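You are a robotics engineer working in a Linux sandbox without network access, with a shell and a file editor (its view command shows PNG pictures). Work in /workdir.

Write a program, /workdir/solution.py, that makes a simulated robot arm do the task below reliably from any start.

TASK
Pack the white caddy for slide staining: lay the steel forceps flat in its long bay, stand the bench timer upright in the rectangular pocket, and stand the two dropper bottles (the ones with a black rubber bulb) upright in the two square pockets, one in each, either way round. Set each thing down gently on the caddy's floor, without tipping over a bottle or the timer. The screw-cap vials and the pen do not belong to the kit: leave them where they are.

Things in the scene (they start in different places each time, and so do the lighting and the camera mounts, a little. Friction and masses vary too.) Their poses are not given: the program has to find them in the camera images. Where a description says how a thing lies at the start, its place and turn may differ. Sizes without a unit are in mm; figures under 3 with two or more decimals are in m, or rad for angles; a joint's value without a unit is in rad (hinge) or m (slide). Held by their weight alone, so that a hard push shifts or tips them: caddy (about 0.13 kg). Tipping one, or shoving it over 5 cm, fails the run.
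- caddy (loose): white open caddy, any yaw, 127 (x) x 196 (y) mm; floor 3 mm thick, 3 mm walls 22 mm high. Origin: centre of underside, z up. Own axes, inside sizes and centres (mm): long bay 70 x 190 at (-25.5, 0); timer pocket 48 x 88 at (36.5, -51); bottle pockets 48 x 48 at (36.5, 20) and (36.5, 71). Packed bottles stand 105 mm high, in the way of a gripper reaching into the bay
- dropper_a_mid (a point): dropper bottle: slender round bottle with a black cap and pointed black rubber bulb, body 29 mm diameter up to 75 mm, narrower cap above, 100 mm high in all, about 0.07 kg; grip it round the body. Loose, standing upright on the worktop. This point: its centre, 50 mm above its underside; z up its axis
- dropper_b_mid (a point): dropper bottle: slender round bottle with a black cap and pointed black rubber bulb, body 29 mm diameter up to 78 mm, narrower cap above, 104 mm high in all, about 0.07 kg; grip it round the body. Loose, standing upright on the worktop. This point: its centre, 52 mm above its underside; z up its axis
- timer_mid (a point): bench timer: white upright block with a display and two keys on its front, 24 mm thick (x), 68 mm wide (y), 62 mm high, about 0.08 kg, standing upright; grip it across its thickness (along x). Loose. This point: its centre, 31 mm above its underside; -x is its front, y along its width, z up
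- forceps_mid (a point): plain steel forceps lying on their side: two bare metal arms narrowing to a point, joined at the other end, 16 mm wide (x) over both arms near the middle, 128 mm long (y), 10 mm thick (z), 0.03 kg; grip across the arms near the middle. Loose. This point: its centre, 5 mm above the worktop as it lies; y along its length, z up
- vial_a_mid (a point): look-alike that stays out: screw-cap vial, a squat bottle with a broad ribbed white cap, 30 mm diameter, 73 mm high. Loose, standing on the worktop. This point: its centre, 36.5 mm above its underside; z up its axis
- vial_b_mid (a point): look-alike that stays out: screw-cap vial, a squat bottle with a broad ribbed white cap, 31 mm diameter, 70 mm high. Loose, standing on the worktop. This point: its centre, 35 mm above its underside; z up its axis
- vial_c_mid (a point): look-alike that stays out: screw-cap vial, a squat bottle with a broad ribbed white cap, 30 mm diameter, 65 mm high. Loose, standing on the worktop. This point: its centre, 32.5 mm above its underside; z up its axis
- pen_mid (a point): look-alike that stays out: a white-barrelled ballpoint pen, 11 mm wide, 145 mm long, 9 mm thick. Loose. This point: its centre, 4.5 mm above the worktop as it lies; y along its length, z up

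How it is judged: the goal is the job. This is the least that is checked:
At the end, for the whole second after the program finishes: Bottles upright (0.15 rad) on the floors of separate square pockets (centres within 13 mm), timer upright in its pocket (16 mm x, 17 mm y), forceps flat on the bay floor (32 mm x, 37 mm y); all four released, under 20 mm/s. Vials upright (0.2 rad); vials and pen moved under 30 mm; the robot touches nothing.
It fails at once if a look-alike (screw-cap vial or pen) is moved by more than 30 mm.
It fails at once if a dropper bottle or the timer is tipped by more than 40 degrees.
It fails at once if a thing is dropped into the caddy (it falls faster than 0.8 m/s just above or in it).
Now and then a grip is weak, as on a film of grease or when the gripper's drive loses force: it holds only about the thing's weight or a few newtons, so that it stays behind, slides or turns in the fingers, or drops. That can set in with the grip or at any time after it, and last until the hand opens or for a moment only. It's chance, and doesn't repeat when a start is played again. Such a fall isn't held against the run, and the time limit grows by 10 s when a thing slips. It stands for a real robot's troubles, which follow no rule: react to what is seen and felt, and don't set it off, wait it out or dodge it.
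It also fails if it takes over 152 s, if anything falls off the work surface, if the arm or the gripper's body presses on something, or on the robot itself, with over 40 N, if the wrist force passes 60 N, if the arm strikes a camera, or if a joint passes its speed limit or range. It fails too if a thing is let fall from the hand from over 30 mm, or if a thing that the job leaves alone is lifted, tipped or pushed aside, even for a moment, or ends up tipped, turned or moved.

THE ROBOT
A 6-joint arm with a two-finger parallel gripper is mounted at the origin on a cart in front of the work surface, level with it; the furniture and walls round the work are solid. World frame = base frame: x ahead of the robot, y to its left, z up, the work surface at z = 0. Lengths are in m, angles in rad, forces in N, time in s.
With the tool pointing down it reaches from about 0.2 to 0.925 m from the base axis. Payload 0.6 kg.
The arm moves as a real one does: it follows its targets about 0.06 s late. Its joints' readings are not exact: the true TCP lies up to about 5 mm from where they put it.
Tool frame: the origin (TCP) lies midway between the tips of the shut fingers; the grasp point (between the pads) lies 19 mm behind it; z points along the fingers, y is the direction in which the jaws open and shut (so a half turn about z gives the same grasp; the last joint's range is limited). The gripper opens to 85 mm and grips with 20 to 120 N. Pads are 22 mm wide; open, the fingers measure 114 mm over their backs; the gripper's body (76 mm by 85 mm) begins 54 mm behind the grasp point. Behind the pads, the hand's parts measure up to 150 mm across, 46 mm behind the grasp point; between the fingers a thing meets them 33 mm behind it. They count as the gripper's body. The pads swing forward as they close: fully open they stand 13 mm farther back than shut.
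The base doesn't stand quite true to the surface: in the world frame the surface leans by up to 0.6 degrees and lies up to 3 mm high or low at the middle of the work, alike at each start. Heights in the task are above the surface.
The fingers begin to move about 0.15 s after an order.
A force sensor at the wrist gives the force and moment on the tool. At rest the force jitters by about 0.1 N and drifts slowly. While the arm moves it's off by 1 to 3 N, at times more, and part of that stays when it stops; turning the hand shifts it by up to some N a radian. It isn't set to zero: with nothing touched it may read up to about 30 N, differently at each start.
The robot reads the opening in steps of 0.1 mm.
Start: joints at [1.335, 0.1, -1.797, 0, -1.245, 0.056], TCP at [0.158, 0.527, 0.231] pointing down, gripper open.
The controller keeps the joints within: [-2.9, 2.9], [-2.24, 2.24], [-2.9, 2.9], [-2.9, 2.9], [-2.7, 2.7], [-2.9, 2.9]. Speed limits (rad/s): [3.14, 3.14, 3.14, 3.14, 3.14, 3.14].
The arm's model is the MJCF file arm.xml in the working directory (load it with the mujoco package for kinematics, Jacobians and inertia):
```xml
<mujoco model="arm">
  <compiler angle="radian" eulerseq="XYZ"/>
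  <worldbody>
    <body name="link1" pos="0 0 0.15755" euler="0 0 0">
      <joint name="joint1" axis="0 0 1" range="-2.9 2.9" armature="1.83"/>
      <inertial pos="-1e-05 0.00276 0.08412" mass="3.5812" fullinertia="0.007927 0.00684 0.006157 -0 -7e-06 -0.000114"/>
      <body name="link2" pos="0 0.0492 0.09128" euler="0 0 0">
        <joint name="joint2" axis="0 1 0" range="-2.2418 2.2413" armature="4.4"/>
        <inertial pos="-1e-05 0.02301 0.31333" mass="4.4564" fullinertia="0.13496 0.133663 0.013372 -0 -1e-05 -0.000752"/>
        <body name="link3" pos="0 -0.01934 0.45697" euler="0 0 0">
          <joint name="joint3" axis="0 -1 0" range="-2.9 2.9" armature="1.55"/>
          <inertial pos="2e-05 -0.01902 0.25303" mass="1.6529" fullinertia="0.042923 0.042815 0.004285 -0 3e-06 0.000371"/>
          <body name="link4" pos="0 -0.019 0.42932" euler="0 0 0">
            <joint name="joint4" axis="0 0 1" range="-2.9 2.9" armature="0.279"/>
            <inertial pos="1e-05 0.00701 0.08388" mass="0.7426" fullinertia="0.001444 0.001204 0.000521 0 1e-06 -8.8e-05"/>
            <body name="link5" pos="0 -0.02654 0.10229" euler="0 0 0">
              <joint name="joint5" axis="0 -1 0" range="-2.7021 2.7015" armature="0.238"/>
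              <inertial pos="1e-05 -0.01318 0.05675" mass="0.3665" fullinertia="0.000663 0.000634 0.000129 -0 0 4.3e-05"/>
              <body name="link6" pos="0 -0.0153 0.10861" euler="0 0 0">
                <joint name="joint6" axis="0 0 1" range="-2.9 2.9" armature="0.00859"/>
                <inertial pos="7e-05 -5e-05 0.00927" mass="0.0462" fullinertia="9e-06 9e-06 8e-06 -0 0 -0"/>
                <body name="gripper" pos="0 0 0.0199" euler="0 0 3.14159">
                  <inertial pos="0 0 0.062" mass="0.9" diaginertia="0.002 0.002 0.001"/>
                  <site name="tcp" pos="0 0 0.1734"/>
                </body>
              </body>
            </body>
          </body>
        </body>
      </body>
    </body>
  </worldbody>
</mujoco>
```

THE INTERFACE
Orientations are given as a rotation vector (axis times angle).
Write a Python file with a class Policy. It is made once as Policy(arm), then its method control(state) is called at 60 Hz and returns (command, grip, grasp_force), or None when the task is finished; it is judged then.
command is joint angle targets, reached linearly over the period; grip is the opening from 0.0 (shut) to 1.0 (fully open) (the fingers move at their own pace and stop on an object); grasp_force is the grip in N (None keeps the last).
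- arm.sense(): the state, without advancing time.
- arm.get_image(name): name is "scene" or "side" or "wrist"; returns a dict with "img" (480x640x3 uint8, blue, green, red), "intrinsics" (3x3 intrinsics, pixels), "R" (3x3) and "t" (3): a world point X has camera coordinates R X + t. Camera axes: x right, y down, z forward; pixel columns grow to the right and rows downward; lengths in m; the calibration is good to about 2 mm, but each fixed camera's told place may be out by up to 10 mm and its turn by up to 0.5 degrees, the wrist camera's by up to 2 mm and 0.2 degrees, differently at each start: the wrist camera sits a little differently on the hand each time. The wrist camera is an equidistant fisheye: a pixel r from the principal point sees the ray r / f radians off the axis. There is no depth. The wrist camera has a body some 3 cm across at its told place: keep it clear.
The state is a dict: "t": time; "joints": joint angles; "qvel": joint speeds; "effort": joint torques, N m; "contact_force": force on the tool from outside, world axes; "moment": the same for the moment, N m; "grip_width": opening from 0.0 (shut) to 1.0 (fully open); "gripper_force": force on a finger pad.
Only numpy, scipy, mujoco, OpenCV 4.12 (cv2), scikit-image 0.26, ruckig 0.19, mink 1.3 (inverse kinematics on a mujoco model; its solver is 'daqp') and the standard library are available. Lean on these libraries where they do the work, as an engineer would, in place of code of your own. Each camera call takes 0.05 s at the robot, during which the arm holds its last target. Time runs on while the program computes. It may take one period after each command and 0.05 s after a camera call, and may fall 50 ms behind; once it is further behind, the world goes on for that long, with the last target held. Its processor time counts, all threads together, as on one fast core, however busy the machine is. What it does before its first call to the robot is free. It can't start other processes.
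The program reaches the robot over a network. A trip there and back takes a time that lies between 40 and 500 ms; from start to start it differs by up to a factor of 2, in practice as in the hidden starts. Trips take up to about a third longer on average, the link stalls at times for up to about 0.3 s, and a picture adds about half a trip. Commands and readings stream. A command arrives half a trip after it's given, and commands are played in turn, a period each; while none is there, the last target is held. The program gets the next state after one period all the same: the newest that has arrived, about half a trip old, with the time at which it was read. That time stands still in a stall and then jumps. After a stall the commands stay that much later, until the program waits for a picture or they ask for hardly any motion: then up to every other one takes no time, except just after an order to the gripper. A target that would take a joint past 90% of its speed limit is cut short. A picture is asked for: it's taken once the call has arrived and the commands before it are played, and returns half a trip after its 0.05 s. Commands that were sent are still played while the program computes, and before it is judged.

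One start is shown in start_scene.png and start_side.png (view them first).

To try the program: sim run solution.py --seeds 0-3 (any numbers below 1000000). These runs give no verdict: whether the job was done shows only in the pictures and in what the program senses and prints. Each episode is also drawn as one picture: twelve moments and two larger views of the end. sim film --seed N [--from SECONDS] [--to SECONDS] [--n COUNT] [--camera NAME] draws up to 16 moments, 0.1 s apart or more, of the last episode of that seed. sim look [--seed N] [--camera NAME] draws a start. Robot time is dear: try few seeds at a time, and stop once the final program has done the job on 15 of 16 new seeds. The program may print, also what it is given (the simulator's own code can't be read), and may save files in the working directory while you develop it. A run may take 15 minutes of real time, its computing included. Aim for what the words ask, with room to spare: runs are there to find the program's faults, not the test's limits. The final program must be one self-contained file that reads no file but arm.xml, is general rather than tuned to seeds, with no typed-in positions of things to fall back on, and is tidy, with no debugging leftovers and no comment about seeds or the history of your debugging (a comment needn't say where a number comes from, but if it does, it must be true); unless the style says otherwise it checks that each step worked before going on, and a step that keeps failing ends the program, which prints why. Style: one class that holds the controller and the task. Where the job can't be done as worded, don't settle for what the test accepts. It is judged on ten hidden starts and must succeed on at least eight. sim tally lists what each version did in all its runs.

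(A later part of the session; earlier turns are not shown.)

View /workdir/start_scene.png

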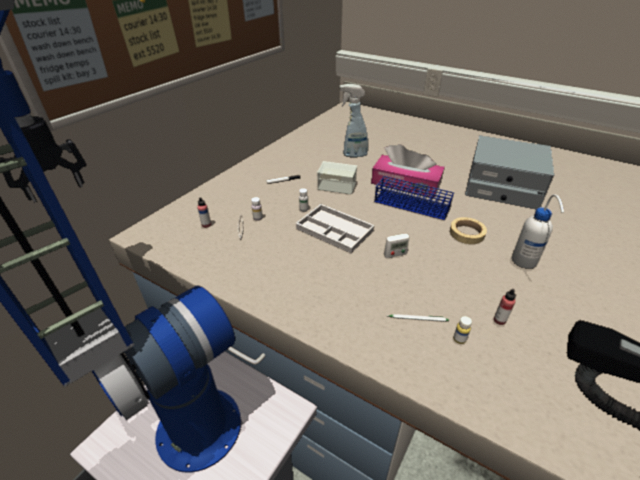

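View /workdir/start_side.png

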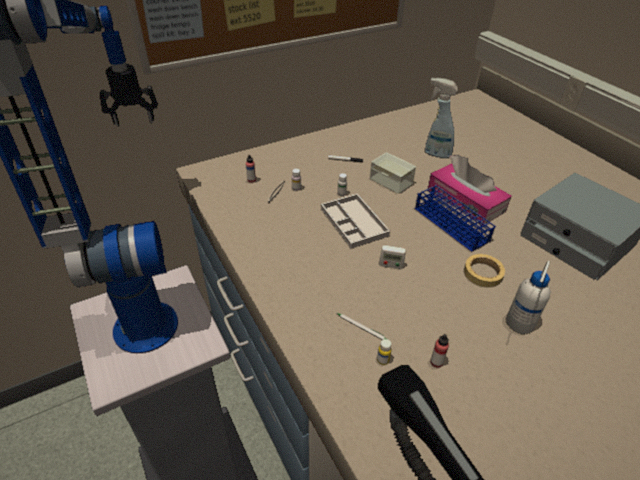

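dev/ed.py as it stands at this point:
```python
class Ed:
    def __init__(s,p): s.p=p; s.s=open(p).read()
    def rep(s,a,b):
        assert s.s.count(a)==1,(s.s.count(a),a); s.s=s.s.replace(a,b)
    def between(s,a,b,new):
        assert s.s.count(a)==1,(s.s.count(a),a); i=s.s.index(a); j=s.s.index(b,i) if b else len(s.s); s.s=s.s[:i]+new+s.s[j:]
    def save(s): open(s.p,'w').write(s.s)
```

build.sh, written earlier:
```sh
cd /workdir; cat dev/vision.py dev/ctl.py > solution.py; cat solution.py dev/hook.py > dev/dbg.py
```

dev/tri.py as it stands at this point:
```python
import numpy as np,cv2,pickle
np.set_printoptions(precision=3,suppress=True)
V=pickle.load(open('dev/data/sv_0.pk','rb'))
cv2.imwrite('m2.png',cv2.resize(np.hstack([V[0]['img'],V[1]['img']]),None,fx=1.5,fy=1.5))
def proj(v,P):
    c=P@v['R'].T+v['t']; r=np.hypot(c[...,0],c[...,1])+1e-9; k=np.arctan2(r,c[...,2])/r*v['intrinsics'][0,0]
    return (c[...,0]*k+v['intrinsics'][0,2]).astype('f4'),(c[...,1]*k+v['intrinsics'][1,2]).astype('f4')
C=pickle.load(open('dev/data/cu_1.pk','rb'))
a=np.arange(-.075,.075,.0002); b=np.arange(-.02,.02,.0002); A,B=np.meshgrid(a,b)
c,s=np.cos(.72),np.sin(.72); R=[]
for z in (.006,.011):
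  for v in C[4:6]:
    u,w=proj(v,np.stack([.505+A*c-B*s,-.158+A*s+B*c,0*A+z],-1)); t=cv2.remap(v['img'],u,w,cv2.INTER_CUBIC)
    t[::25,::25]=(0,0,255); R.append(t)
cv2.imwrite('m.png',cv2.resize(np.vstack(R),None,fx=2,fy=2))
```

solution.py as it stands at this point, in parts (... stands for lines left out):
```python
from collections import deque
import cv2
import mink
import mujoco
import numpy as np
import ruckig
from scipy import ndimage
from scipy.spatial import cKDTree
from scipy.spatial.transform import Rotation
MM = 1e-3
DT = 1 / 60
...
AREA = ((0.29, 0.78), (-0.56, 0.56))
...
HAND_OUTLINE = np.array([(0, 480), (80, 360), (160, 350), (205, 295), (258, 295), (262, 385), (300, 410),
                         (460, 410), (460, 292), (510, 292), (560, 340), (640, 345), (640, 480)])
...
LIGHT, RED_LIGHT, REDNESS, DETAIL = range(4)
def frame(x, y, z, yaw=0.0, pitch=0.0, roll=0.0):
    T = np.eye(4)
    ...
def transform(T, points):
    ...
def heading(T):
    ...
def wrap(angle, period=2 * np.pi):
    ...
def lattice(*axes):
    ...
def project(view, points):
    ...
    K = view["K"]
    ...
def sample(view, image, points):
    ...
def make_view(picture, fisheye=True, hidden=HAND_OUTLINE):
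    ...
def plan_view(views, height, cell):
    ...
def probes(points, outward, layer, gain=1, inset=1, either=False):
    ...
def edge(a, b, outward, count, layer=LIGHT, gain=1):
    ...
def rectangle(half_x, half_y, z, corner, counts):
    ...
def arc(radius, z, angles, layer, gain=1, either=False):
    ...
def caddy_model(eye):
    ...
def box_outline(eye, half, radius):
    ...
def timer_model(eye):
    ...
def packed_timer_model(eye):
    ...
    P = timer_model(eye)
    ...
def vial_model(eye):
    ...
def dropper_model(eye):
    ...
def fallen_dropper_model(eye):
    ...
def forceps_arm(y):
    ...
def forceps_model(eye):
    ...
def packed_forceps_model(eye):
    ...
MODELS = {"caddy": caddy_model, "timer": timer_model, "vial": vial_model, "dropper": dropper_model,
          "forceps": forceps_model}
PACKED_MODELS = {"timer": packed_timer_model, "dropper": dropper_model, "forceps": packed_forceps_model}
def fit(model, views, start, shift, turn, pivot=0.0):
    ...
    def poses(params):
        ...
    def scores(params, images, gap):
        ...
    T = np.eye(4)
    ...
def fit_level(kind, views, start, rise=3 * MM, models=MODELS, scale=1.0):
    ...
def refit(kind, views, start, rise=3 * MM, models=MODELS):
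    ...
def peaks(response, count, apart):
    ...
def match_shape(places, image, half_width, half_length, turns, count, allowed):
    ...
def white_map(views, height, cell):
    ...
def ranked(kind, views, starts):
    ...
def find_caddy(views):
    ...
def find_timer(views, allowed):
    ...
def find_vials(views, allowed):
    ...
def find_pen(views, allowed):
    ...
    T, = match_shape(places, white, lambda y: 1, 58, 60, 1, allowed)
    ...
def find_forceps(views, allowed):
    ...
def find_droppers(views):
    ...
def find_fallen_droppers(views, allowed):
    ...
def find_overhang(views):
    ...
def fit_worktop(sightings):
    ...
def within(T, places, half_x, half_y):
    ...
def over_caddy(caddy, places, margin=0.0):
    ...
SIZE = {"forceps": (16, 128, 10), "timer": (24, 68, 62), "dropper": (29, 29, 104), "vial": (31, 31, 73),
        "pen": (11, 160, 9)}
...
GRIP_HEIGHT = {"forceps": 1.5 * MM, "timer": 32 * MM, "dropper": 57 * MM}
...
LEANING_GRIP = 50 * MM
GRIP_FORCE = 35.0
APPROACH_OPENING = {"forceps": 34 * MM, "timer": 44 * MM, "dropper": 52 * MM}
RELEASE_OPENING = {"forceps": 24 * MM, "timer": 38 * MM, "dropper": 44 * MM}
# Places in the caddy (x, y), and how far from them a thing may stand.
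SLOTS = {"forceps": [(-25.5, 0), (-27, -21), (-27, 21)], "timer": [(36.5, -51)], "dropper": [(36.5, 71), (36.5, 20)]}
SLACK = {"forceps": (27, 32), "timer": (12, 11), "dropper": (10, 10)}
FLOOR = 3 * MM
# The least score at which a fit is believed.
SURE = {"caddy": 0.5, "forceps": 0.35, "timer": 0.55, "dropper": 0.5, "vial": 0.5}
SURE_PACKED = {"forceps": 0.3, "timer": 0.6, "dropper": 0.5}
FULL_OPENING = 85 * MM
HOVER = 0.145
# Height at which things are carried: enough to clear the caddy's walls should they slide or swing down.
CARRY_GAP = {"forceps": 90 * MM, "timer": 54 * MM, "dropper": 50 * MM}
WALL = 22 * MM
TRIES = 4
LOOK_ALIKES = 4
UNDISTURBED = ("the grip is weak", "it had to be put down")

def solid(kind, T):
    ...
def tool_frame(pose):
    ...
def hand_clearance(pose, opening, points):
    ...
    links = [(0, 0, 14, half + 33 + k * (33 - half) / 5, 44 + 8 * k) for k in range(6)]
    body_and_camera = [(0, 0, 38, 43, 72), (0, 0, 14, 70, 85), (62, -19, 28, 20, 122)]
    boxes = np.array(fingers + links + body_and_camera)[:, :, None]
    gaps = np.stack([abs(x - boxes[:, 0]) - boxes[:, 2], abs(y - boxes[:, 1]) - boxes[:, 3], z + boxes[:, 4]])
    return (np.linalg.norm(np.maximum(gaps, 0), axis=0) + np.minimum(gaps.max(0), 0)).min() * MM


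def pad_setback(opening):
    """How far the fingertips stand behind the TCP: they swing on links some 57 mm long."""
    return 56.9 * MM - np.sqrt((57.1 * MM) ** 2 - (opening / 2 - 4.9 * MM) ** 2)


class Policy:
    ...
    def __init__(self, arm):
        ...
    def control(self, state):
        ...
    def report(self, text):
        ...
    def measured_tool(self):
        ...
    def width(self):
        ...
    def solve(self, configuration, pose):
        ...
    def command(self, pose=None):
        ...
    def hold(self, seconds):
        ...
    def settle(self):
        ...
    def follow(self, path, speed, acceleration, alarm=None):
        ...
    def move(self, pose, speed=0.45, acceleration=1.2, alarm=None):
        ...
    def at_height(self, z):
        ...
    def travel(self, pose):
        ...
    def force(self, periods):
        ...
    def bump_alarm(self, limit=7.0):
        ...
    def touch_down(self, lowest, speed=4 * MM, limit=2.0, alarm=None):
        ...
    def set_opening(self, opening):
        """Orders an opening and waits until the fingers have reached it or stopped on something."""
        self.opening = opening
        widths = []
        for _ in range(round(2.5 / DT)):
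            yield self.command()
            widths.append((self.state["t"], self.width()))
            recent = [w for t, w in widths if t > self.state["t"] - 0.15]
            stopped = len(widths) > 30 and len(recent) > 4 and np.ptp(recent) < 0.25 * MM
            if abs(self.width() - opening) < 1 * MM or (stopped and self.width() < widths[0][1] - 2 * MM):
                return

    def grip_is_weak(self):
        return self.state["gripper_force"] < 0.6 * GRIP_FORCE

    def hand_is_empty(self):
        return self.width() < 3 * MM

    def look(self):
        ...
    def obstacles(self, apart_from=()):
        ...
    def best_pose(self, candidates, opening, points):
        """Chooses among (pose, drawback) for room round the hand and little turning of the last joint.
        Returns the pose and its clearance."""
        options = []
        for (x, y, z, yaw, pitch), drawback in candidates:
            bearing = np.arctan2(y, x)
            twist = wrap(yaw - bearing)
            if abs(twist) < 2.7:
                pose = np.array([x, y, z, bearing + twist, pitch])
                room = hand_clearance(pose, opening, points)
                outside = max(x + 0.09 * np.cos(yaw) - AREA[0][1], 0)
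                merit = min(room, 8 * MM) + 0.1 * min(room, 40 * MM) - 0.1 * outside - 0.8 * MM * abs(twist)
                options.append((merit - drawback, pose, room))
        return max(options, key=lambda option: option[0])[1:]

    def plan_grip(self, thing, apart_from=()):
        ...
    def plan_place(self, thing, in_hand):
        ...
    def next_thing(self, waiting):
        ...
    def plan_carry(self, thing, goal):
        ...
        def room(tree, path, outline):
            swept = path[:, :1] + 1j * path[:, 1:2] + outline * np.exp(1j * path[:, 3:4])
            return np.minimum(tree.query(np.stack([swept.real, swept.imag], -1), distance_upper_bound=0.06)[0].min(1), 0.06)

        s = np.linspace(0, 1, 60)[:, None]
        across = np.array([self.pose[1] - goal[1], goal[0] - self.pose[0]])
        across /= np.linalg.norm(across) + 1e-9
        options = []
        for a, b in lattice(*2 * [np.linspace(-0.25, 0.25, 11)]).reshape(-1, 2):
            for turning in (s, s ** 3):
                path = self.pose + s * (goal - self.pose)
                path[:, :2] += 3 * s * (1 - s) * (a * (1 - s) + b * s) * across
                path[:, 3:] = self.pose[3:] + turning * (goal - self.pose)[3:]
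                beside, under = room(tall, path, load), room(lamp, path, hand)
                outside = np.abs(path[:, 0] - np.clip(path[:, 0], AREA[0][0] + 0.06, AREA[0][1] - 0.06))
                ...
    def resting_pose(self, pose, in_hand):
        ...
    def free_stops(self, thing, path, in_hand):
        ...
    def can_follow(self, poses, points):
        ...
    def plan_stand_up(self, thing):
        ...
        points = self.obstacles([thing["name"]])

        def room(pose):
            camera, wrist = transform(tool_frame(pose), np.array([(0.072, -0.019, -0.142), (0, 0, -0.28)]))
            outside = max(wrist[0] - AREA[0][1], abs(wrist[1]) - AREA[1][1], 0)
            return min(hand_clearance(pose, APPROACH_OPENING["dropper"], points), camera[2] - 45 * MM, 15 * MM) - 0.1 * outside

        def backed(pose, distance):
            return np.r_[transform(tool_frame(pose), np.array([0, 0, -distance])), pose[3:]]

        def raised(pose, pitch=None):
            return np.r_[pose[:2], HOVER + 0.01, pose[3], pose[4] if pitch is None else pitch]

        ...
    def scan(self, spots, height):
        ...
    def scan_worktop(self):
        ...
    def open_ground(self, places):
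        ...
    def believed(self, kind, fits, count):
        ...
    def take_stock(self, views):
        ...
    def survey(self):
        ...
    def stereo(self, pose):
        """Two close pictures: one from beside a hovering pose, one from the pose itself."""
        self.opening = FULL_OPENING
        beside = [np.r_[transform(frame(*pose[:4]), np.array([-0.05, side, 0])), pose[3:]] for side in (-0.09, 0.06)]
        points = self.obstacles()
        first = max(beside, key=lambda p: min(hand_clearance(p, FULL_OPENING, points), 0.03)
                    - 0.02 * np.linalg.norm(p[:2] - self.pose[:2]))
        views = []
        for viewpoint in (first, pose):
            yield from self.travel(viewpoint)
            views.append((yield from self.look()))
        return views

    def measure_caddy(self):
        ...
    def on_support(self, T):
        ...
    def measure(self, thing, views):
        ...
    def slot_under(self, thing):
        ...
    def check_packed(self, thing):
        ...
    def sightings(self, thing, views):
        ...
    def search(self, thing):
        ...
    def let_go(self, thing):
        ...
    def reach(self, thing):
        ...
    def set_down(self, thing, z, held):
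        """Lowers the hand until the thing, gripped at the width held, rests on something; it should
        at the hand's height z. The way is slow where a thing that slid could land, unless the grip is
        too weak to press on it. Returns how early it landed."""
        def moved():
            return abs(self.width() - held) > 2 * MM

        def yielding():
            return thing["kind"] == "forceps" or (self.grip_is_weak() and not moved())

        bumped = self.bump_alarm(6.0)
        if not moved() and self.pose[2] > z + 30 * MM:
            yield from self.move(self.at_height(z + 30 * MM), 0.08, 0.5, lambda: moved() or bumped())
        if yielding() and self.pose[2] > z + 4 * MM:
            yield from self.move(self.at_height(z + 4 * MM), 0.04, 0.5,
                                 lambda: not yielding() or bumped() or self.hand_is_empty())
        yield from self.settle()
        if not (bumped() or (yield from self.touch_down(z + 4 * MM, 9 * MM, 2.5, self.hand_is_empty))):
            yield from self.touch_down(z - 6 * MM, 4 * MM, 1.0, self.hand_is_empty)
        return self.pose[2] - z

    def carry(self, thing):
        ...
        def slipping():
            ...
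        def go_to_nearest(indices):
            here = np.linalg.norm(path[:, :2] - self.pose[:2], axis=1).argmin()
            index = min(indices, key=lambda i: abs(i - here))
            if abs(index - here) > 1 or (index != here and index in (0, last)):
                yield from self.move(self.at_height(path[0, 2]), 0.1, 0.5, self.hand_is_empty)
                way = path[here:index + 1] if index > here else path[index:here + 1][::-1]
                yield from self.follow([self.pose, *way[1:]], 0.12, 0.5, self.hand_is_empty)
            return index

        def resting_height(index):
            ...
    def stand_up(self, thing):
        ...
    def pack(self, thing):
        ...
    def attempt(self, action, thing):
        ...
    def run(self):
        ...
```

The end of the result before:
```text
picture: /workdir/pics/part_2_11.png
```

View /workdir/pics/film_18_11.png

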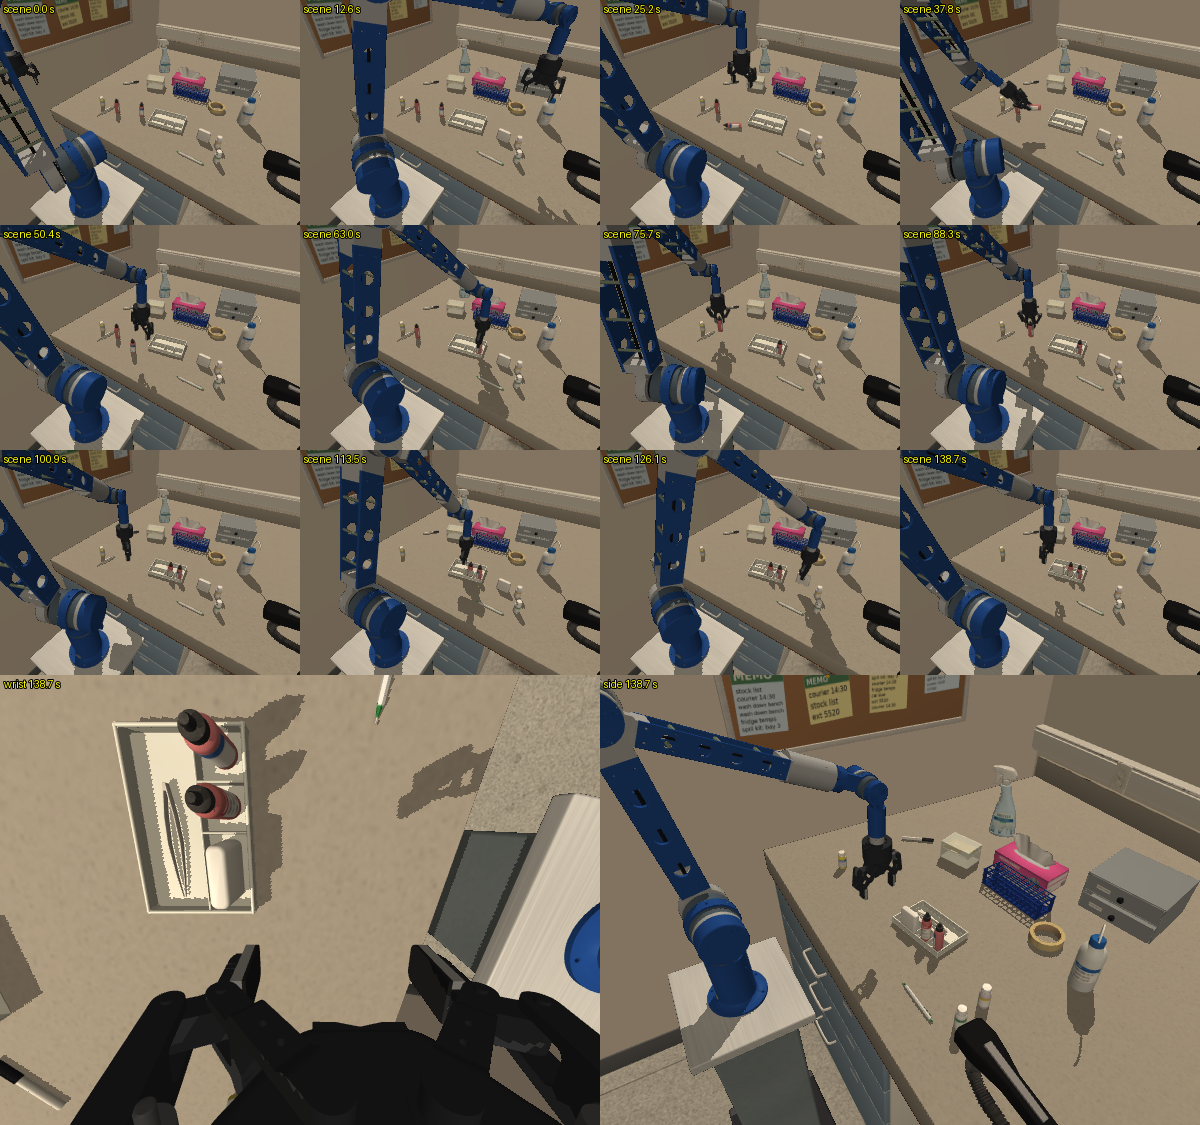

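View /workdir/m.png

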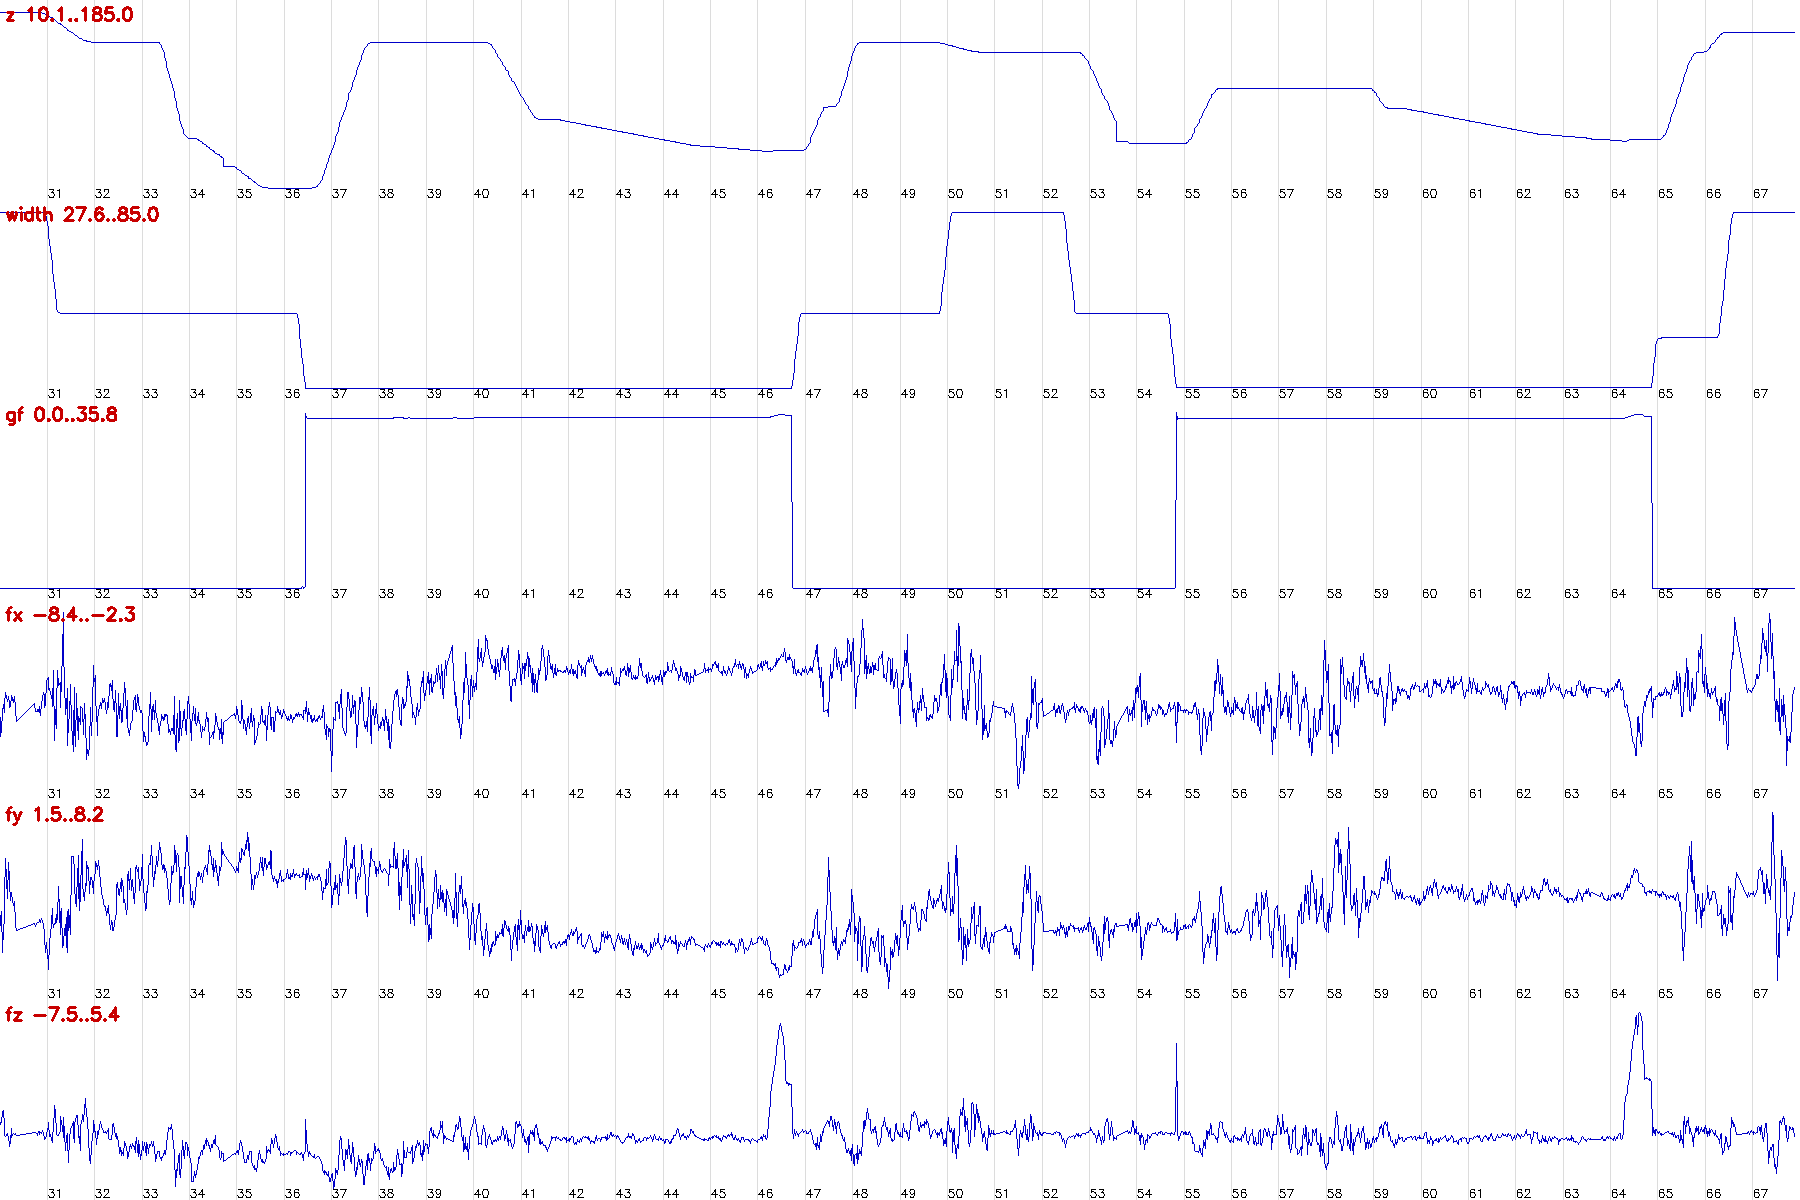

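```bash
cd /workdir; python - <<'E'
import numpy as np,pickle
V=pickle.load(open('dev/data/sv_0.pk','rb'))
A=0;B=0
for v,p in zip(V,((57,191),(1172-960,112))):
    d=v['R'].T@np.linalg.inv(v['intrinsics'])@np.r_[np.array(p)/1.5,1]; d/=np.linalg.norm(d); C=-v['R'].T@v['t']; M=np.eye(3)-np.outer(d,d); A=A+M;B=B+M@C
print('board corner',np.linalg.solve(A,B))
E
cd dev; python - <<'E'
from ed import Ed
e=Ed('ctl.py')
e.rep('"timer": 0.6, "dropper": 0.5}','"timer": 0.5, "dropper": 0.5}')
e.between('        widths = []\n','    def grip_is_weak','''        before, widths = self.width(), {}
        for _ in range(round(2.5 / DT)):
            yield self.command()
            widths[self.state["t"]] = self.width()
            recent = [width for t, width in widths.items() if t > self.state["t"] - 0.15]
            stopped = self.width() < before - 2 * MM and len(recent) > 5 and np.ptp(recent) < 0.25 * MM
            if stopped or abs(self.width() - opening) < 1 * MM:
                return

''')
e.rep('''            if abs(index - here) > 1 or (index != here and index in (0, last)):
''','''            if np.linalg.norm(path[index, :2] - self.pose[:2]) > (0.5 * MM if index in (0, last) else 10 * MM):
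''')
e.rep('[self.pose, *way[1:]], 0.12','[self.pose, *way[1:-1], way[-1]], 0.12')
e.rep('''        if not moved() and self.pose[2] > z + 30 * MM:
            yield from self.move(self.at_height(z + 30 * MM), 0.08, 0.5, lambda: moved() or bumped())
''','''        on_cap = moved()
        airborne = z + (52 * MM if on_cap else 30 * MM)
        if self.pose[2] > airborne:
            yield from self.move(self.at_height(airborne), 0.08, 0.5,
                                 lambda: moved() != on_cap or bumped() or self.hand_is_empty())
''')
e.rep('''def pad_setback''','''def overreach(places, margin=0.0):
    """How far places, with a margin round them, stick out of the part of the worktop that is mapped."""
    x, y = places[..., 0], places[..., 1]
    return np.maximum(np.maximum(np.hypot(x, y) - 0.82, abs(y) - 0.62) + margin, 0)


def pad_setback''')
e.rep("outside = max(x + 0.09 * np.cos(yaw) - AREA[0][1], 0)","outside = overreach(transform(tool_frame(pose), CAMERA), 20 * MM)")
e.rep("- 0.1 * outside - 0.8","- 0.2 * outside - 0.8")
e.rep("outside = np.abs(path[:, 0] - np.clip(path[:, 0], AREA[0][0] + 0.06, AREA[0][1] - 0.06))","outside = overreach(path, 0.1) + np.maximum(AREA[0][0] + 0.06 - path[:, 0], 0)")
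e.between('''            camera, wrist = transform''','''        def backed''','''            camera, wrist = transform(tool_frame(pose), np.array([CAMERA, (0, 0, -0.28)]))
            clearance = min(hand_clearance(pose, APPROACH_OPENING["dropper"], points), camera[2] - 45 * MM, 15 * MM)
            return clearance - 0.1 * overreach(wrist, 40 * MM)

''')
e.rep('''                    - 0.02 * np.linalg.norm(p[:2] - self.pose[:2]))''','''                    - overreach(p, 0.09) - 0.02 * np.linalg.norm(p[:2] - self.pose[:2]))''')
e.rep('HOVER = 0.145\n','''# The wrist camera's place in the tool's frame.
CAMERA = np.array([72, -19, -142]) * MM
# Height of the TCP at which the hand passes over everything that stands in the mapped area.
HOVER = 0.145
''')
e.save()
E
cd ..; sh dev/build.sh; sed -n '/^# -* shapes/,$p' solution.py; awk 'length>120' solution.py
```

```text
board corner [0.27763821 0.69620762 0.30917039]
# ---------------------------------------------------------------- shapes

# Width (x), length (y) and height.
SIZE = {"forceps": (16, 128, 10), "timer": (24, 68, 62), "dropper": (29, 29, 104), "vial": (31, 31, 73),
        "pen": (11, 160, 9)}
# Height of the TCP above a thing's underside as it is gripped.
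GRIP_HEIGHT = {"forceps": 1.5 * MM, "timer": 32 * MM, "dropper": 57 * MM}
# How far from its foot a fallen bottle is gripped.
LEANING_GRIP = 50 * MM
GRIP_FORCE = 35.0
APPROACH_OPENING = {"forceps": 34 * MM, "timer": 44 * MM, "dropper": 52 * MM}
RELEASE_OPENING = {"forceps": 24 * MM, "timer": 38 * MM, "dropper": 44 * MM}
# Places in the caddy (x, y), and how far from them a thing may stand.
SLOTS = {"forceps": [(-25.5, 0), (-27, -21), (-27, 21)], "timer": [(36.5, -51)], "dropper": [(36.5, 71), (36.5, 20)]}
SLACK = {"forceps": (27, 32), "timer": (12, 11), "dropper": (10, 10)}
FLOOR = 3 * MM
# The least score at which a fit is believed.
SURE = {"caddy": 0.5, "forceps": 0.35, "timer": 0.55, "dropper": 0.5, "vial": 0.5}
SURE_PACKED = {"forceps": 0.3, "timer": 0.5, "dropper": 0.5}
FULL_OPENING = 85 * MM
# The wrist camera's place in the tool's frame.
CAMERA = np.array([72, -19, -142]) * MM
# Height of the TCP at which the hand passes over everything that stands in the mapped area.
HOVER = 0.145
# Height at which things are carried: enough to clear the caddy's walls should they slide or swing down.
CARRY_GAP = {"forceps": 90 * MM, "timer": 54 * MM, "dropper": 50 * MM}
WALL = 22 * MM
TRIES = 4
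LOOK_ALIKES = 4
UNDISTURBED = ("the grip is weak", "it had to be put down")


def solid(kind, T):
    """Points that fill a thing's volume."""
    if kind == "caddy":
        walls = [np.linspace((x, -97, 25), (x, 97, 25), 40) for x in (-62, 11, 62)]
        walls += [np.linspace((x, y, 25), (62, y, 25), 26) for x, y in ((-62, -97), (-62, 97), (11, -5.5), (11, 45.5))]
        return transform(T, np.vstack(walls) * MM)
    width, length, height = SIZE[kind]
    levels = np.linspace(0, height, height // 8 + 2)
    if kind in ("dropper", "vial"):
        turn, z = lattice(np.linspace(0, 2 * np.pi, 16, endpoint=False), levels).reshape(-1, 2).T
        profile = {"dropper": ((78, 79, 92, 104), (14.5, 10, 10, 4)), "vial": ((58, 66), (15.5, 12))}
        radius = np.interp(z, *profile[kind])
        points = np.c_[radius * np.cos(turn), radius * np.sin(turn), z]
    else:
        points = lattice([-width / 2, 0, width / 2], np.linspace(-length / 2, length / 2, length // 6), levels)
    return transform(T, points.reshape(-1, 3) * MM)


def tool_frame(pose):
    """A pose is (x, y, z, yaw, pitch) of the TCP; at pitch 0 the tool points down."""
    return frame(*pose, roll=np.pi)


def hand_clearance(pose, opening, points):
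    """Distance of the hand from points, on its straight way in along the tool's axis."""
    local = transform(np.linalg.inv(tool_frame(pose)), points) / MM
    x, y, z = np.r_[local[np.abs(local[:, :2]).max(1) < 130], [(130, 0, 0)]].T
    half = opening / MM / 2
    # Boxes that are open to the back: centre x, y; half sizes x, y; distance of the front behind the TCP.
    fingers = [(0, 0, 12, half + 15, 0), (0, 0, 20, half + 15, 36), (0, 0, 14, half + 25, 38)]
    links = [(0, 0, 14, half + 33 + k * (33 - half) / 5, 44 + 8 * k) for k in range(6)]
    body_and_camera = [(0, 0, 38, 43, 72), (0, 0, 14, 70, 85), (62, -19, 28, 20, 122)]
    boxes = np.array(fingers + links + body_and_camera)[:, :, None]
    gaps = np.stack([abs(x - boxes[:, 0]) - boxes[:, 2], abs(y - boxes[:, 1]) - boxes[:, 3], z + boxes[:, 4]])
    return (np.linalg.norm(np.maximum(gaps, 0), axis=0) + np.minimum(gaps.max(0), 0)).min() * MM


def overreach(places, margin=0.0):
    """How far places, with a margin round them, stick out of the part of the worktop that is mapped."""
    x, y = places[..., 0], places[..., 1]
    return np.maximum(np.maximum(np.hypot(x, y) - 0.82, abs(y) - 0.62) + margin, 0)


def pad_setback(opening):
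    """How far the fingertips stand behind the TCP: they swing on links some 57 mm long."""
    return 56.9 * MM - np.sqrt((57.1 * MM) ** 2 - (opening / 2 - 4.9 * MM) ** 2)


class Policy:
    """Packs the caddy. Every action is a generator that yields one command per control period."""

    def __init__(self, arm):
        self.arm = arm
        model = mujoco.MjModel.from_xml_path("arm.xml")
        self.commanded = mink.Configuration(model)
        self.scratch = mink.Configuration(model)
        self.tcp_task = mink.FrameTask("tcp", "site", position_cost=1.0, orientation_cost=0.5)
        self.state = None
        self.forces = deque(maxlen=12)
        self.pose = None
        self.opening = FULL_OPENING
        self.caddy = None
        self.worktop = None
        self.overhang = None
        self.look_alikes = []
        self.kit = []
        self.steps = self.run()

    def control(self, state):
        self.state = state
        self.forces.append(np.array(state["contact_force"]))
        try:
            return next(self.steps, None)
        except RuntimeError as reason:
            print(f"Stopped at {state['t']:.1f} s: {reason}")
            return None

    def report(self, text):
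        print(f"{self.state['t']:6.1f} s  {text}")

    # ------------------------------------------------------------ arm and gripper

    def measured_tool(self):
        self.scratch.update(np.asarray(self.state["joints"], float))
        return self.scratch.get_transform_frame_to_world("tcp", "site").as_matrix()

    def width(self):
        return self.state["grip_width"] * FULL_OPENING

    def solve(self, configuration, pose):
        """Brings a configuration of the arm to a nearby pose."""
        self.tcp_task.set_target(mink.SE3.from_matrix(tool_frame(pose)))
        for _ in range(2):
            configuration.integrate_inplace(mink.solve_ik(configuration, [self.tcp_task], DT, "daqp", damping=1e-8), DT)

    def command(self, pose=None):
        if pose is not None:
            self.pose = np.array(pose, float)
            self.solve(self.commanded, self.pose)
        return self.commanded.q.copy(), self.opening / FULL_OPENING, GRIP_FORCE

    def hold(self, seconds):
        for _ in range(round(seconds / DT)):
            yield self.command()

    def settle(self):
        """Waits until the readings show the arm at rest on its target."""
        calm = 0
        for _ in range(120):
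            yield self.command()
            there = np.abs(self.state["joints"] - self.commanded.q).max() < 0.003
            calm = calm + 1 if there and np.abs(self.state["qvel"]).max() < 0.02 else 0
            if calm >= 4:
                return

    def follow(self, path, speed, acceleration, alarm=None):
        """Follows a list of poses, and brakes if alarm() turns true. Returns whether it got through."""
        path = np.asarray(path, float)
        steps = np.diff(path, axis=0)
        turn_rate = 0.8 if path[:, 4].any() else 1.5
        turning = np.linalg.norm(steps[:, 3:], axis=1) * speed / turn_rate
        distance = np.r_[0, np.cumsum(np.hypot(np.linalg.norm(steps[:, :3], axis=1), turning) + 1e-9)]
        planner, now, then = ruckig.Ruckig(1, DT), ruckig.InputParameter(1), ruckig.OutputParameter(1)
        now.target_position = [distance[-1]]
        now.max_velocity, now.max_acceleration, now.max_jerk = [speed], [acceleration], [10 * acceleration]
        alarmed, result = False, ruckig.Result.Working
        while result == ruckig.Result.Working:
            if alarm and not alarmed and alarm():
                alarmed = True
                now.control_interface = ruckig.ControlInterface.Velocity
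                now.max_acceleration, now.max_jerk = [2.0], [40.0]
            result = planner.update(now, then)
            then.pass_to_input(now)
            yield self.command([np.interp(then.new_position[0], distance, column) for column in path.T])
        return not alarmed

    def move(self, pose, speed=0.45, acceleration=1.2, alarm=None):
        return (yield from self.follow([self.pose, pose], speed, acceleration, alarm))

    def at_height(self, z):
        return np.r_[self.pose[:2], z, self.pose[3:]]

    def travel(self, pose):
        """Moves the empty hand to a pose above the things, over the lamp if that is in the way."""
        if self.pose[2] < HOVER - 5 * MM:
            yield from self.move(self.at_height(HOVER), 0.25)
        way = np.linspace(self.pose, pose, 12)[1:-1]
        if len(self.overhang) and min(hand_clearance(p, FULL_OPENING, self.overhang) for p in way) < 10 * MM:
            z = self.overhang[:, 2].max() + 20 * MM
            yield from self.move(self.at_height(z))
            yield from self.move(np.r_[pose[:2], z, pose[3:]])
        yield from self.move(pose)

    def force(self, periods):
        """The wrist force, averaged over the last periods."""
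        return np.mean(list(self.forces)[-periods:], axis=0)

    def bump_alarm(self, limit=7.0):
        rest = self.force(12)
        return lambda: np.linalg.norm(self.force(3) - rest) > limit

    def touch_down(self, lowest, speed=4 * MM, limit=2.0, alarm=None):
        """Creeps down until the wrist feels a contact, and takes the load off again. The target never
        gets far ahead of the readings, which bounds the force. Returns whether there was a contact."""
        yield from self.hold(0.1)
        rest = self.force(8)[2]
        lead = 1 * MM + 0.2 * speed
        for _ in range(round(20 / DT)):
            z = self.measured_tool()[2, 3]
            if self.force(4)[2] - rest > limit:
                yield from self.move(self.at_height(max(z, self.pose[2])), 0.02)
                return True
            if self.pose[2] <= lowest or (alarm and alarm()):
                break
            yield self.command(self.at_height(min(self.pose[2], max(self.pose[2] - speed * DT, z - lead))))
        return False

    def set_opening(self, opening):
        """Orders an opening and waits until the fingers have reached it or stopped on something."""
        self.opening = opening
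        before, widths = self.width(), {}
        for _ in range(round(2.5 / DT)):
            yield self.command()
            widths[self.state["t"]] = self.width()
            recent = [width for t, width in widths.items() if t > self.state["t"] - 0.15]
            stopped = self.width() < before - 2 * MM and len(recent) > 5 and np.ptp(recent) < 0.25 * MM
            if stopped or abs(self.width() - opening) < 1 * MM:
                return

    def grip_is_weak(self):
        return self.state["gripper_force"] < 0.6 * GRIP_FORCE

    def hand_is_empty(self):
        return self.width() < 3 * MM

    def look(self):
        yield from self.hold(0.15)
        return make_view(self.arm.get_image("wrist"))

    # ------------------------------------------------------------ planning

    def obstacles(self, apart_from=()):
        things = self.look_alikes + [(t["kind"], t["frame"]) for t in self.kit if t["name"] not in apart_from]
        return np.vstack([solid(*thing) for thing in things] + [solid("caddy", self.caddy), self.overhang])

    def best_pose(self, candidates, opening, points):
        """Chooses among (pose, drawback) for room round the hand and little turning of the last joint.
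        Returns the pose and its clearance."""
        options = []
        for (x, y, z, yaw, pitch), drawback in candidates:
            bearing = np.arctan2(y, x)
            twist = wrap(yaw - bearing)
            if abs(twist) < 2.7:
                pose = np.array([x, y, z, bearing + twist, pitch])
                room = hand_clearance(pose, opening, points)
                outside = overreach(transform(tool_frame(pose), CAMERA), 20 * MM)
                merit = min(room, 8 * MM) + 0.1 * min(room, 40 * MM) - 0.2 * outside - 0.8 * MM * abs(twist)
                options.append((merit - drawback, pose, room))
        return max(options, key=lambda option: option[0])[1:]

    def plan_grip(self, thing, apart_from=()):
        """The pose in which to grip a thing, and the hand's clearance there."""
        kind, T = thing["kind"], thing["frame"]
        turns = np.arange(36) * np.pi / 18 if kind == "dropper" else (np.pi / 2, -np.pi / 2)
        shifts = np.array({"forceps": np.linspace(-32, 32, 17), "timer": np.linspace(-12, 12, 7)}.get(kind, [0])) * MM
        candidates = [((*transform(T, np.array([0, shift, GRIP_HEIGHT[kind]])), heading(T) + turn, 0), 0.25 * abs(shift))
                      for turn in turns for shift in shifts]
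        return self.best_pose(candidates, APPROACH_OPENING[kind], self.obstacles([thing["name"], *apart_from]))

    def plan_place(self, thing, in_hand):
        """For a thing whose frame in the tool's is in_hand: a free slot, the pose at which the thing
        meets its floor, and the hand's clearance there."""
        kind = thing["kind"]
        taken = [t["slot"] for t in self.kit if t is not thing]
        points = self.obstacles([thing["name"]])
        options = []
        for slot in (slot for slot in SLOTS[kind] if slot not in taken):
            place = transform(self.caddy, np.r_[np.array(slot) * MM, FLOOR])
            candidates = []
            for yaw in heading(self.caddy) + np.array([np.pi / 2, -np.pi / 2]):
                offset = transform(tool_frame((0, 0, 0, yaw, 0)), in_hand[:3, 3])
                candidates.append(((*(place - offset), yaw, 0), 0))
            options.append((slot, *self.best_pose(candidates, RELEASE_OPENING[kind], points)))
        return max(options, key=lambda option: min(option[2], 6 * MM))

    def next_thing(self, waiting):
        """The forceps come first, while the bay is open to the hand; but a thing waits for another
        thing of the kit that stands in the way of gripping it."""
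        thing, others = waiting[0], waiting[1:]
        room = self.plan_grip(thing)[1]
        if others and room < 5 * MM:
            gain, blocker = max(((self.plan_grip(thing, [other["name"]])[1] - room, other) for other in others),
                                key=lambda option: option[0])
            if gain > 1 * MM and self.plan_grip(blocker)[1] > room:
                return blocker
        return thing

    def plan_carry(self, thing, goal):
        """A smooth way to a goal pose that passes beside the standing things, or above them if there
        is none. Returns the path at its carrying height."""
        kind = thing["kind"]
        points = self.obstacles([thing["name"]])
        tall, lamp = cKDTree(points[points[:, 2] > 40 * MM, :2]), cKDTree(self.overhang[:, :2])
        low = cKDTree(points[points[:, 2] < 40 * MM, :2])
        # Outlines seen from above, as complex numbers in the hand's frame.
        load = (np.linspace(-0.5, 0.5, 7)[:, None] * SIZE[kind][1] + np.array([-25j, 25j])).ravel() * MM
        hand = np.array([70j, -70j, 90 + 19j, -45]) * MM

        def room(tree, path, outline):
            swept = path[:, :1] + 1j * path[:, 1:2] + outline * np.exp(1j * path[:, 3:4])
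< truncated lines 304-437 >
...: name, "kind": name.split()[0], "frame": T, "slot": None, "tries": 0}
                    for name, T in zip(("forceps", "timer", "dropper 1", "dropper 2"), (forceps, timer, *droppers))]

    def survey(self):
        """Takes stock of the worktop, with a second row of pictures if anything is missing."""
        self.overhang = find_overhang([make_view(self.arm.get_image(name), False) for name in ("scene", "side")])
        views = yield from self.scan_worktop()
        try:
            self.take_stock(views)
            if len(self.look_alikes) == LOOK_ALIKES:
                return
        except RuntimeError as reason:
            self.report(f"{reason}; looking again")
        self.take_stock(views + (yield from self.scan_worktop()))

    def stereo(self, pose):
        """Two close pictures: one from beside a hovering pose, one from the pose itself."""
        self.opening = FULL_OPENING
        beside = [np.r_[transform(frame(*pose[:4]), np.array([-0.05, side, 0])), pose[3:]] for side in (-0.09, 0.06)]
        points = self.obstacles()
        first = max(beside, key=lambda p: min(hand_clearance(p, FULL_OPENING, points), 0.03)
                    - overreach(p, 0.09) - 0.02 * np.linalg.norm(p[:2] - self.pose[:2]))
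        views = []
        for viewpoint in (first, pose):
            yield from self.travel(viewpoint)
            views.append((yield from self.look()))
        return views

    def measure_caddy(self):
        x, y = self.caddy[:2, 3]
        views = yield from self.stereo(np.array([x, y, HOVER + 0.04, np.arctan2(y, x), 0]))
        self.caddy, = self.believed("caddy", [refit("caddy", views, self.caddy)], 1)

    def on_support(self, T):
        """A frame moved to the height of the worktop, or of the caddy's floor if it is over that."""
        T = T.copy()
        T[2, 3] = self.caddy[2, 3] + FLOOR if over_caddy(self.caddy, T[:2, 3]) else self.worktop @ np.r_[1, T[:2, 3]]
        return T

    def measure(self, thing, views):
        """Updates a thing's frame from close views; returns whether it is there. The hand's shadow
        lies on it, so a lower score will do."""
        kind = thing["kind"]
        models = PACKED_MODELS if over_caddy(self.caddy, thing["frame"][:2, 3]) else MODELS
        if kind == "timer":
            T, score = refit(kind, views, self.on_support(thing["frame"]), 0, models)
        else:
            T, score = refit(kind, views, thing["frame"], models=models)
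        if score < 0.75 * SURE[kind]:
            return False
        thing["frame"] = T
        return True

    def slot_under(self, thing):
        """The free slot in which a thing rests, if any."""
        kind, T = thing["kind"], np.linalg.inv(self.caddy) @ thing["frame"]
        taken = [t["slot"] for t in self.kit if t is not thing]
        for slot in SLOTS[kind][:1 if kind == "forceps" else None]:
            if slot not in taken and (np.abs(T[:2, 3] / MM - slot) < SLACK[kind]).all() and T[2, 3] < FLOOR + 8 * MM:
                return slot

    def check_packed(self, thing):
        """Looks at a thing that was just let go in the caddy, from both sides, and at the caddy."""
        self.opening = FULL_OPENING
        views = []
        over = frame(*self.pose[:2], HOVER + 0.02, self.pose[3])
        for side in (0.06, -0.1):
            yield from self.travel(np.r_[transform(over, np.array([-0.02, side, 0])), self.pose[3:]])
            views.append((yield from self.look()))
        if fit_level("caddy", views, self.caddy, 0, scale=0.4)[1] < SURE["caddy"]:
            yield from self.measure_caddy()
        T, score = refit(thing["kind"], views, self.on_support(thing["frame"]), 0, PACKED_MODELS)
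        if score >= SURE_PACKED[thing["kind"]]:
            thing["frame"] = T
            thing["slot"] = self.slot_under(thing)
        return thing["slot"] is not None

    def sightings(self, thing, views):
        """Believable fits of a lost thing, best first, other than the rest of the kit."""
        kind = thing["kind"]
        if kind == "dropper":
            fits = find_droppers(views)
        else:
            fits = (find_forceps if kind == "forceps" else find_timer)(views, self.open_ground)
        others = [t["frame"][:2, 3] for t in self.kit if t is not thing and t["kind"] == kind]
        fits = [(T, score) for T, score in fits
                if score >= SURE[kind] and all(np.linalg.norm(T[:2, 3] - other) > 20 * MM for other in others)]
        if not fits and kind == "dropper":
            fits = [(T, score) for T, score in find_fallen_droppers(views, self.open_ground) if score >= SURE[kind]]
        if not fits and over_caddy(self.caddy, thing["frame"][:2, 3], 40 * MM):
            T, score = fit(PACKED_MODELS[kind], views, self.on_support(thing["frame"]), (8 * MM, 8 * MM, 0), (0, 0, 0.15))
            fits = [(T, score)] * (score >= SURE_PACKED[kind])
        return [T for T, _ in fits]

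    def search(self, thing):
        """Looks for a lost thing, first round where it was last, then all over the worktop."""
        x, y = np.clip(thing["frame"][:2, 3], (0.42, -0.28), (0.65, 0.42))
        spots = [(x - 0.06, y + 0.11), (x + 0.02, y + 0.04), (x - 0.06, y - 0.04), (x + 0.02, y - 0.11)]
        for scan in (self.scan(spots, 0.25), self.scan_worktop()):
            found = self.sightings(thing, (yield from scan))
            if found:
                if over_caddy(self.caddy, thing["frame"][:2, 3], 50 * MM):
                    yield from self.measure_caddy()
                thing["frame"] = found[0]
                thing["slot"] = self.slot_under(thing)
                return
        raise RuntimeError(f"the {thing['name']} cannot be found in a position to be gripped")

    # ------------------------------------------------------------ the task

    def let_go(self, thing):
        """Opens the fingers just enough to free a thing, and draws the hand up."""
        yield from self.set_opening(max(self.opening, RELEASE_OPENING[thing["kind"]]))
        yield from self.move(self.at_height(max(self.pose[2], HOVER)), 0.15, 0.6)

    def reach(self, thing):
        """Brings the open fingers round a thing. Returns what went wrong, if anything."""
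        kind = thing["kind"]
        grip, _ = self.plan_grip(thing)
        views = yield from self.stereo(np.r_[grip[:2], HOVER, grip[3:]])
        if not self.measure(thing, views):
            return "it is not where it was last"
        grip, room = self.plan_grip(thing)
        if room < -1 * MM:
            return "there is no room for the hand"
        self.opening = APPROACH_OPENING[kind]
        yield from self.move(np.r_[grip[:2], HOVER, grip[3:]])
        yield from self.set_opening(self.opening)
        early = 3 * MM if kind == "forceps" else 0
        if not (yield from self.move(self.at_height(grip[2] + early), 0.1, 0.4, self.bump_alarm())):
            return "the hand met something on the way down"
        yield from self.settle()
        if kind == "forceps":
            if not (yield from self.touch_down(grip[2] - 12 * MM)):
                return "the surface under it was not felt"
            thing["frame"][2, 3] = self.pose[2] + pad_setback(self.opening)
            yield from self.move(self.at_height(thing["frame"][2, 3] + GRIP_HEIGHT[kind]), 0.05)
            yield from self.settle()

    def set_down(self, thing, z, held):
        """Lowers the hand until the thing, gripped at the width held, rests on something; it should
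        at the hand's height z. The way is slow where a thing that slid could land, unless the grip is
        too weak to press on it. Returns how early it landed."""
        def moved():
            return abs(self.width() - held) > 2 * MM

        def yielding():
            return thing["kind"] == "forceps" or (self.grip_is_weak() and not moved())

        bumped = self.bump_alarm(6.0)
        on_cap = moved()
        airborne = z + (52 * MM if on_cap else 30 * MM)
        if self.pose[2] > airborne:
            yield from self.move(self.at_height(airborne), 0.08, 0.5,
                                 lambda: moved() != on_cap or bumped() or self.hand_is_empty())
        if yielding() and self.pose[2] > z + 4 * MM:
            yield from self.move(self.at_height(z + 4 * MM), 0.04, 0.5,
                                 lambda: not yielding() or bumped() or self.hand_is_empty())
        yield from self.settle()
        if not (bumped() or (yield from self.touch_down(z + 4 * MM, 9 * MM, 2.5, self.hand_is_empty))):
            yield from self.touch_down(z - 6 * MM, 4 * MM, 1.0, self.hand_is_empty)
        return self.pose[2] - z

    def carry(self, thing):
        """Grips the thing between the fingers and sets it down in its slot. If the grip gives way, it
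        is set down at the nearest free place instead. Returns what went wrong, if anything."""
        kind = thing["kind"]
        in_hand = np.linalg.inv(tool_frame(self.pose)) @ thing["frame"]
        _, goal, room = self.plan_place(thing, in_hand)
        if room < -2 * MM:
            return "there is no room for the hand in the caddy"
        start = self.pose.copy()
        path = self.plan_carry(thing, goal)
        stops = self.free_stops(thing, path, in_hand)
        last = len(path) - 1

        yield from self.set_opening(0)
        held = self.width()
        if abs(held - SIZE[kind][0] * MM) > 7 * MM:
            return f"the fingers closed to {held / MM:.1f} mm"
        if self.grip_is_weak():
            return "the grip is weak"

        def slipping():
            return self.grip_is_weak() or self.width() < held - 2 * MM

        def go_to_nearest(indices):
            here = np.linalg.norm(path[:, :2] - self.pose[:2], axis=1).argmin()
            index = min(indices, key=lambda i: abs(i - here))
            if np.linalg.norm(path[index, :2] - self.pose[:2]) > (0.5 * MM if index in (0, last) else 10 * MM):
                yield from self.move(self.at_height(path[0, 2]), 0.1, 0.5, self.hand_is_empty)
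                way = path[here:index + 1] if index > here else path[index:here + 1][::-1]
                yield from self.follow([self.pose, *way[1:-1], way[-1]], 0.12, 0.5, self.hand_is_empty)
            return index

        def resting_height(index):
            return {0: start, last: goal}.get(index, self.resting_pose(self.pose, in_hand))[2]

        through = yield from self.move(path[0], 0.1, 0.5, slipping)
        if through:
            yield from self.settle()
            through = not slipping() and (yield from self.follow(path, 0.13, 0.4, slipping))
        stop = last
        if not through and self.state["gripper_force"] < 0.1:
            yield from self.hold(0.4)
        if not through and not self.hand_is_empty():
            self.report(f"the grip on the {thing['name']} gives way")
            stop = yield from go_to_nearest([*stops, last])
        if not self.hand_is_empty():
            early = yield from self.set_down(thing, resting_height(stop), held)
            if stop == last and early > WALL - 4 * MM and not self.hand_is_empty():
                self.report(f"the {thing['name']} may have landed on a wall")
                stop = yield from go_to_nearest(stops)
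                yield from self.set_down(thing, resting_height(stop), held)
        thing["frame"] = self.on_support(tool_frame(self.pose) @ in_hand)
        if self.hand_is_empty():
            return "it fell from the hand"
        if stop != last:
            return "it had to be put down"

    def stand_up(self, thing):
        """Stands a fallen bottle up on the worktop. Returns what went wrong, if anything."""
        poses = self.plan_stand_up(thing)
        way_in, (grip, lifted, turned, stand), way_out = poses[:3], poses[3:7], poses[7:]
        self.opening = APPROACH_OPENING["dropper"]
        yield from self.travel(way_in[0])
        for pose in way_in[1:]:
            yield from self.move(pose, 0.2)
        if (yield from self.move(grip, 0.05, 0.4, self.bump_alarm())):
            yield from self.settle()
            yield from self.set_opening(0)
        held = self.width()
        if abs(held - SIZE["dropper"][0] * MM) > 4 * MM or self.grip_is_weak():
            trouble, way_out = "it could not be gripped as it lies", way_in[::-1]
        else:
            in_hand = np.linalg.inv(tool_frame(grip)) @ thing["frame"]
            yield from self.move(lifted, 0.15, 0.6)
            yield from self.move(turned, 0.15, 0.6)
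            if not self.hand_is_empty():
                yield from self.set_down(thing, stand[2], held)
            thing["frame"] = self.on_support(frame(*(tool_frame(self.pose) @ in_hand)[:3, 3]))
            trouble = "it fell from the hand" if self.hand_is_empty() else None
            way_out = way_out[1:] if trouble else way_out
        yield from self.set_opening(APPROACH_OPENING["dropper"])
        for pose in way_out:
            yield from self.move(pose, 0.2, 0.8)
        return trouble

    def pack(self, thing):
        """Puts a thing in its slot. Returns what went wrong, if anything."""
        trouble = (yield from self.reach(thing)) or (yield from self.carry(thing))
        yield from self.let_go(thing)
        if not trouble and not (yield from self.check_packed(thing)):
            trouble = "it is not seen in its place"
        return trouble

    def attempt(self, action, thing):
        """Tries an action once; if it fails, finds out where that has left the thing."""
        trouble = yield from action(thing)
        if trouble:
            thing["tries"] += 1
            if thing["tries"] == TRIES:
                raise RuntimeError(f"the {thing['name']} failed {TRIES} times; the last time {trouble}")
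            self.report(f"{thing['name']}: {trouble}")
            if trouble not in UNDISTURBED:
                yield from self.search(thing)

    def run(self):
        self.commanded.update(np.asarray(self.state["joints"], float))
        T = self.measured_tool()
        self.pose = np.r_[T[:3, 3], heading(T), 0]
        yield from self.survey()
        yield from self.measure_caddy()
        while waiting := [thing for thing in self.kit if thing["slot"] is None]:
            fallen = [thing for thing in waiting if thing["frame"][2, 2] < 0.5]
            thing = fallen[0] if fallen else self.next_thing(waiting)
            yield from self.attempt(self.stand_up if fallen else self.pack, thing)
            if thing["slot"]:
                self.report(f"{thing['name']}: packed")
    fits = [fit(fallen_dropper_model, views, start, (1 * MM, 3 * MM, 6 * MM), (0.08, 0, 0), 50 * MM) for start in starts]
        candidates = [((*transform(T, np.array([0, shift, GRIP_HEIGHT[kind]])), heading(T) + turn, 0), 0.25 * abs(shift))
            return np.minimum(tree.query(np.stack([swept.real, swept.imag], -1), distance_upper_bound=0.06)[0].min(1), 0.06)
            T, score = fit(PACKED_MODELS[kind], views, self.on_support(thing["frame"]), (8 * MM, 8 * MM, 0), (0, 0, 0.15))
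```

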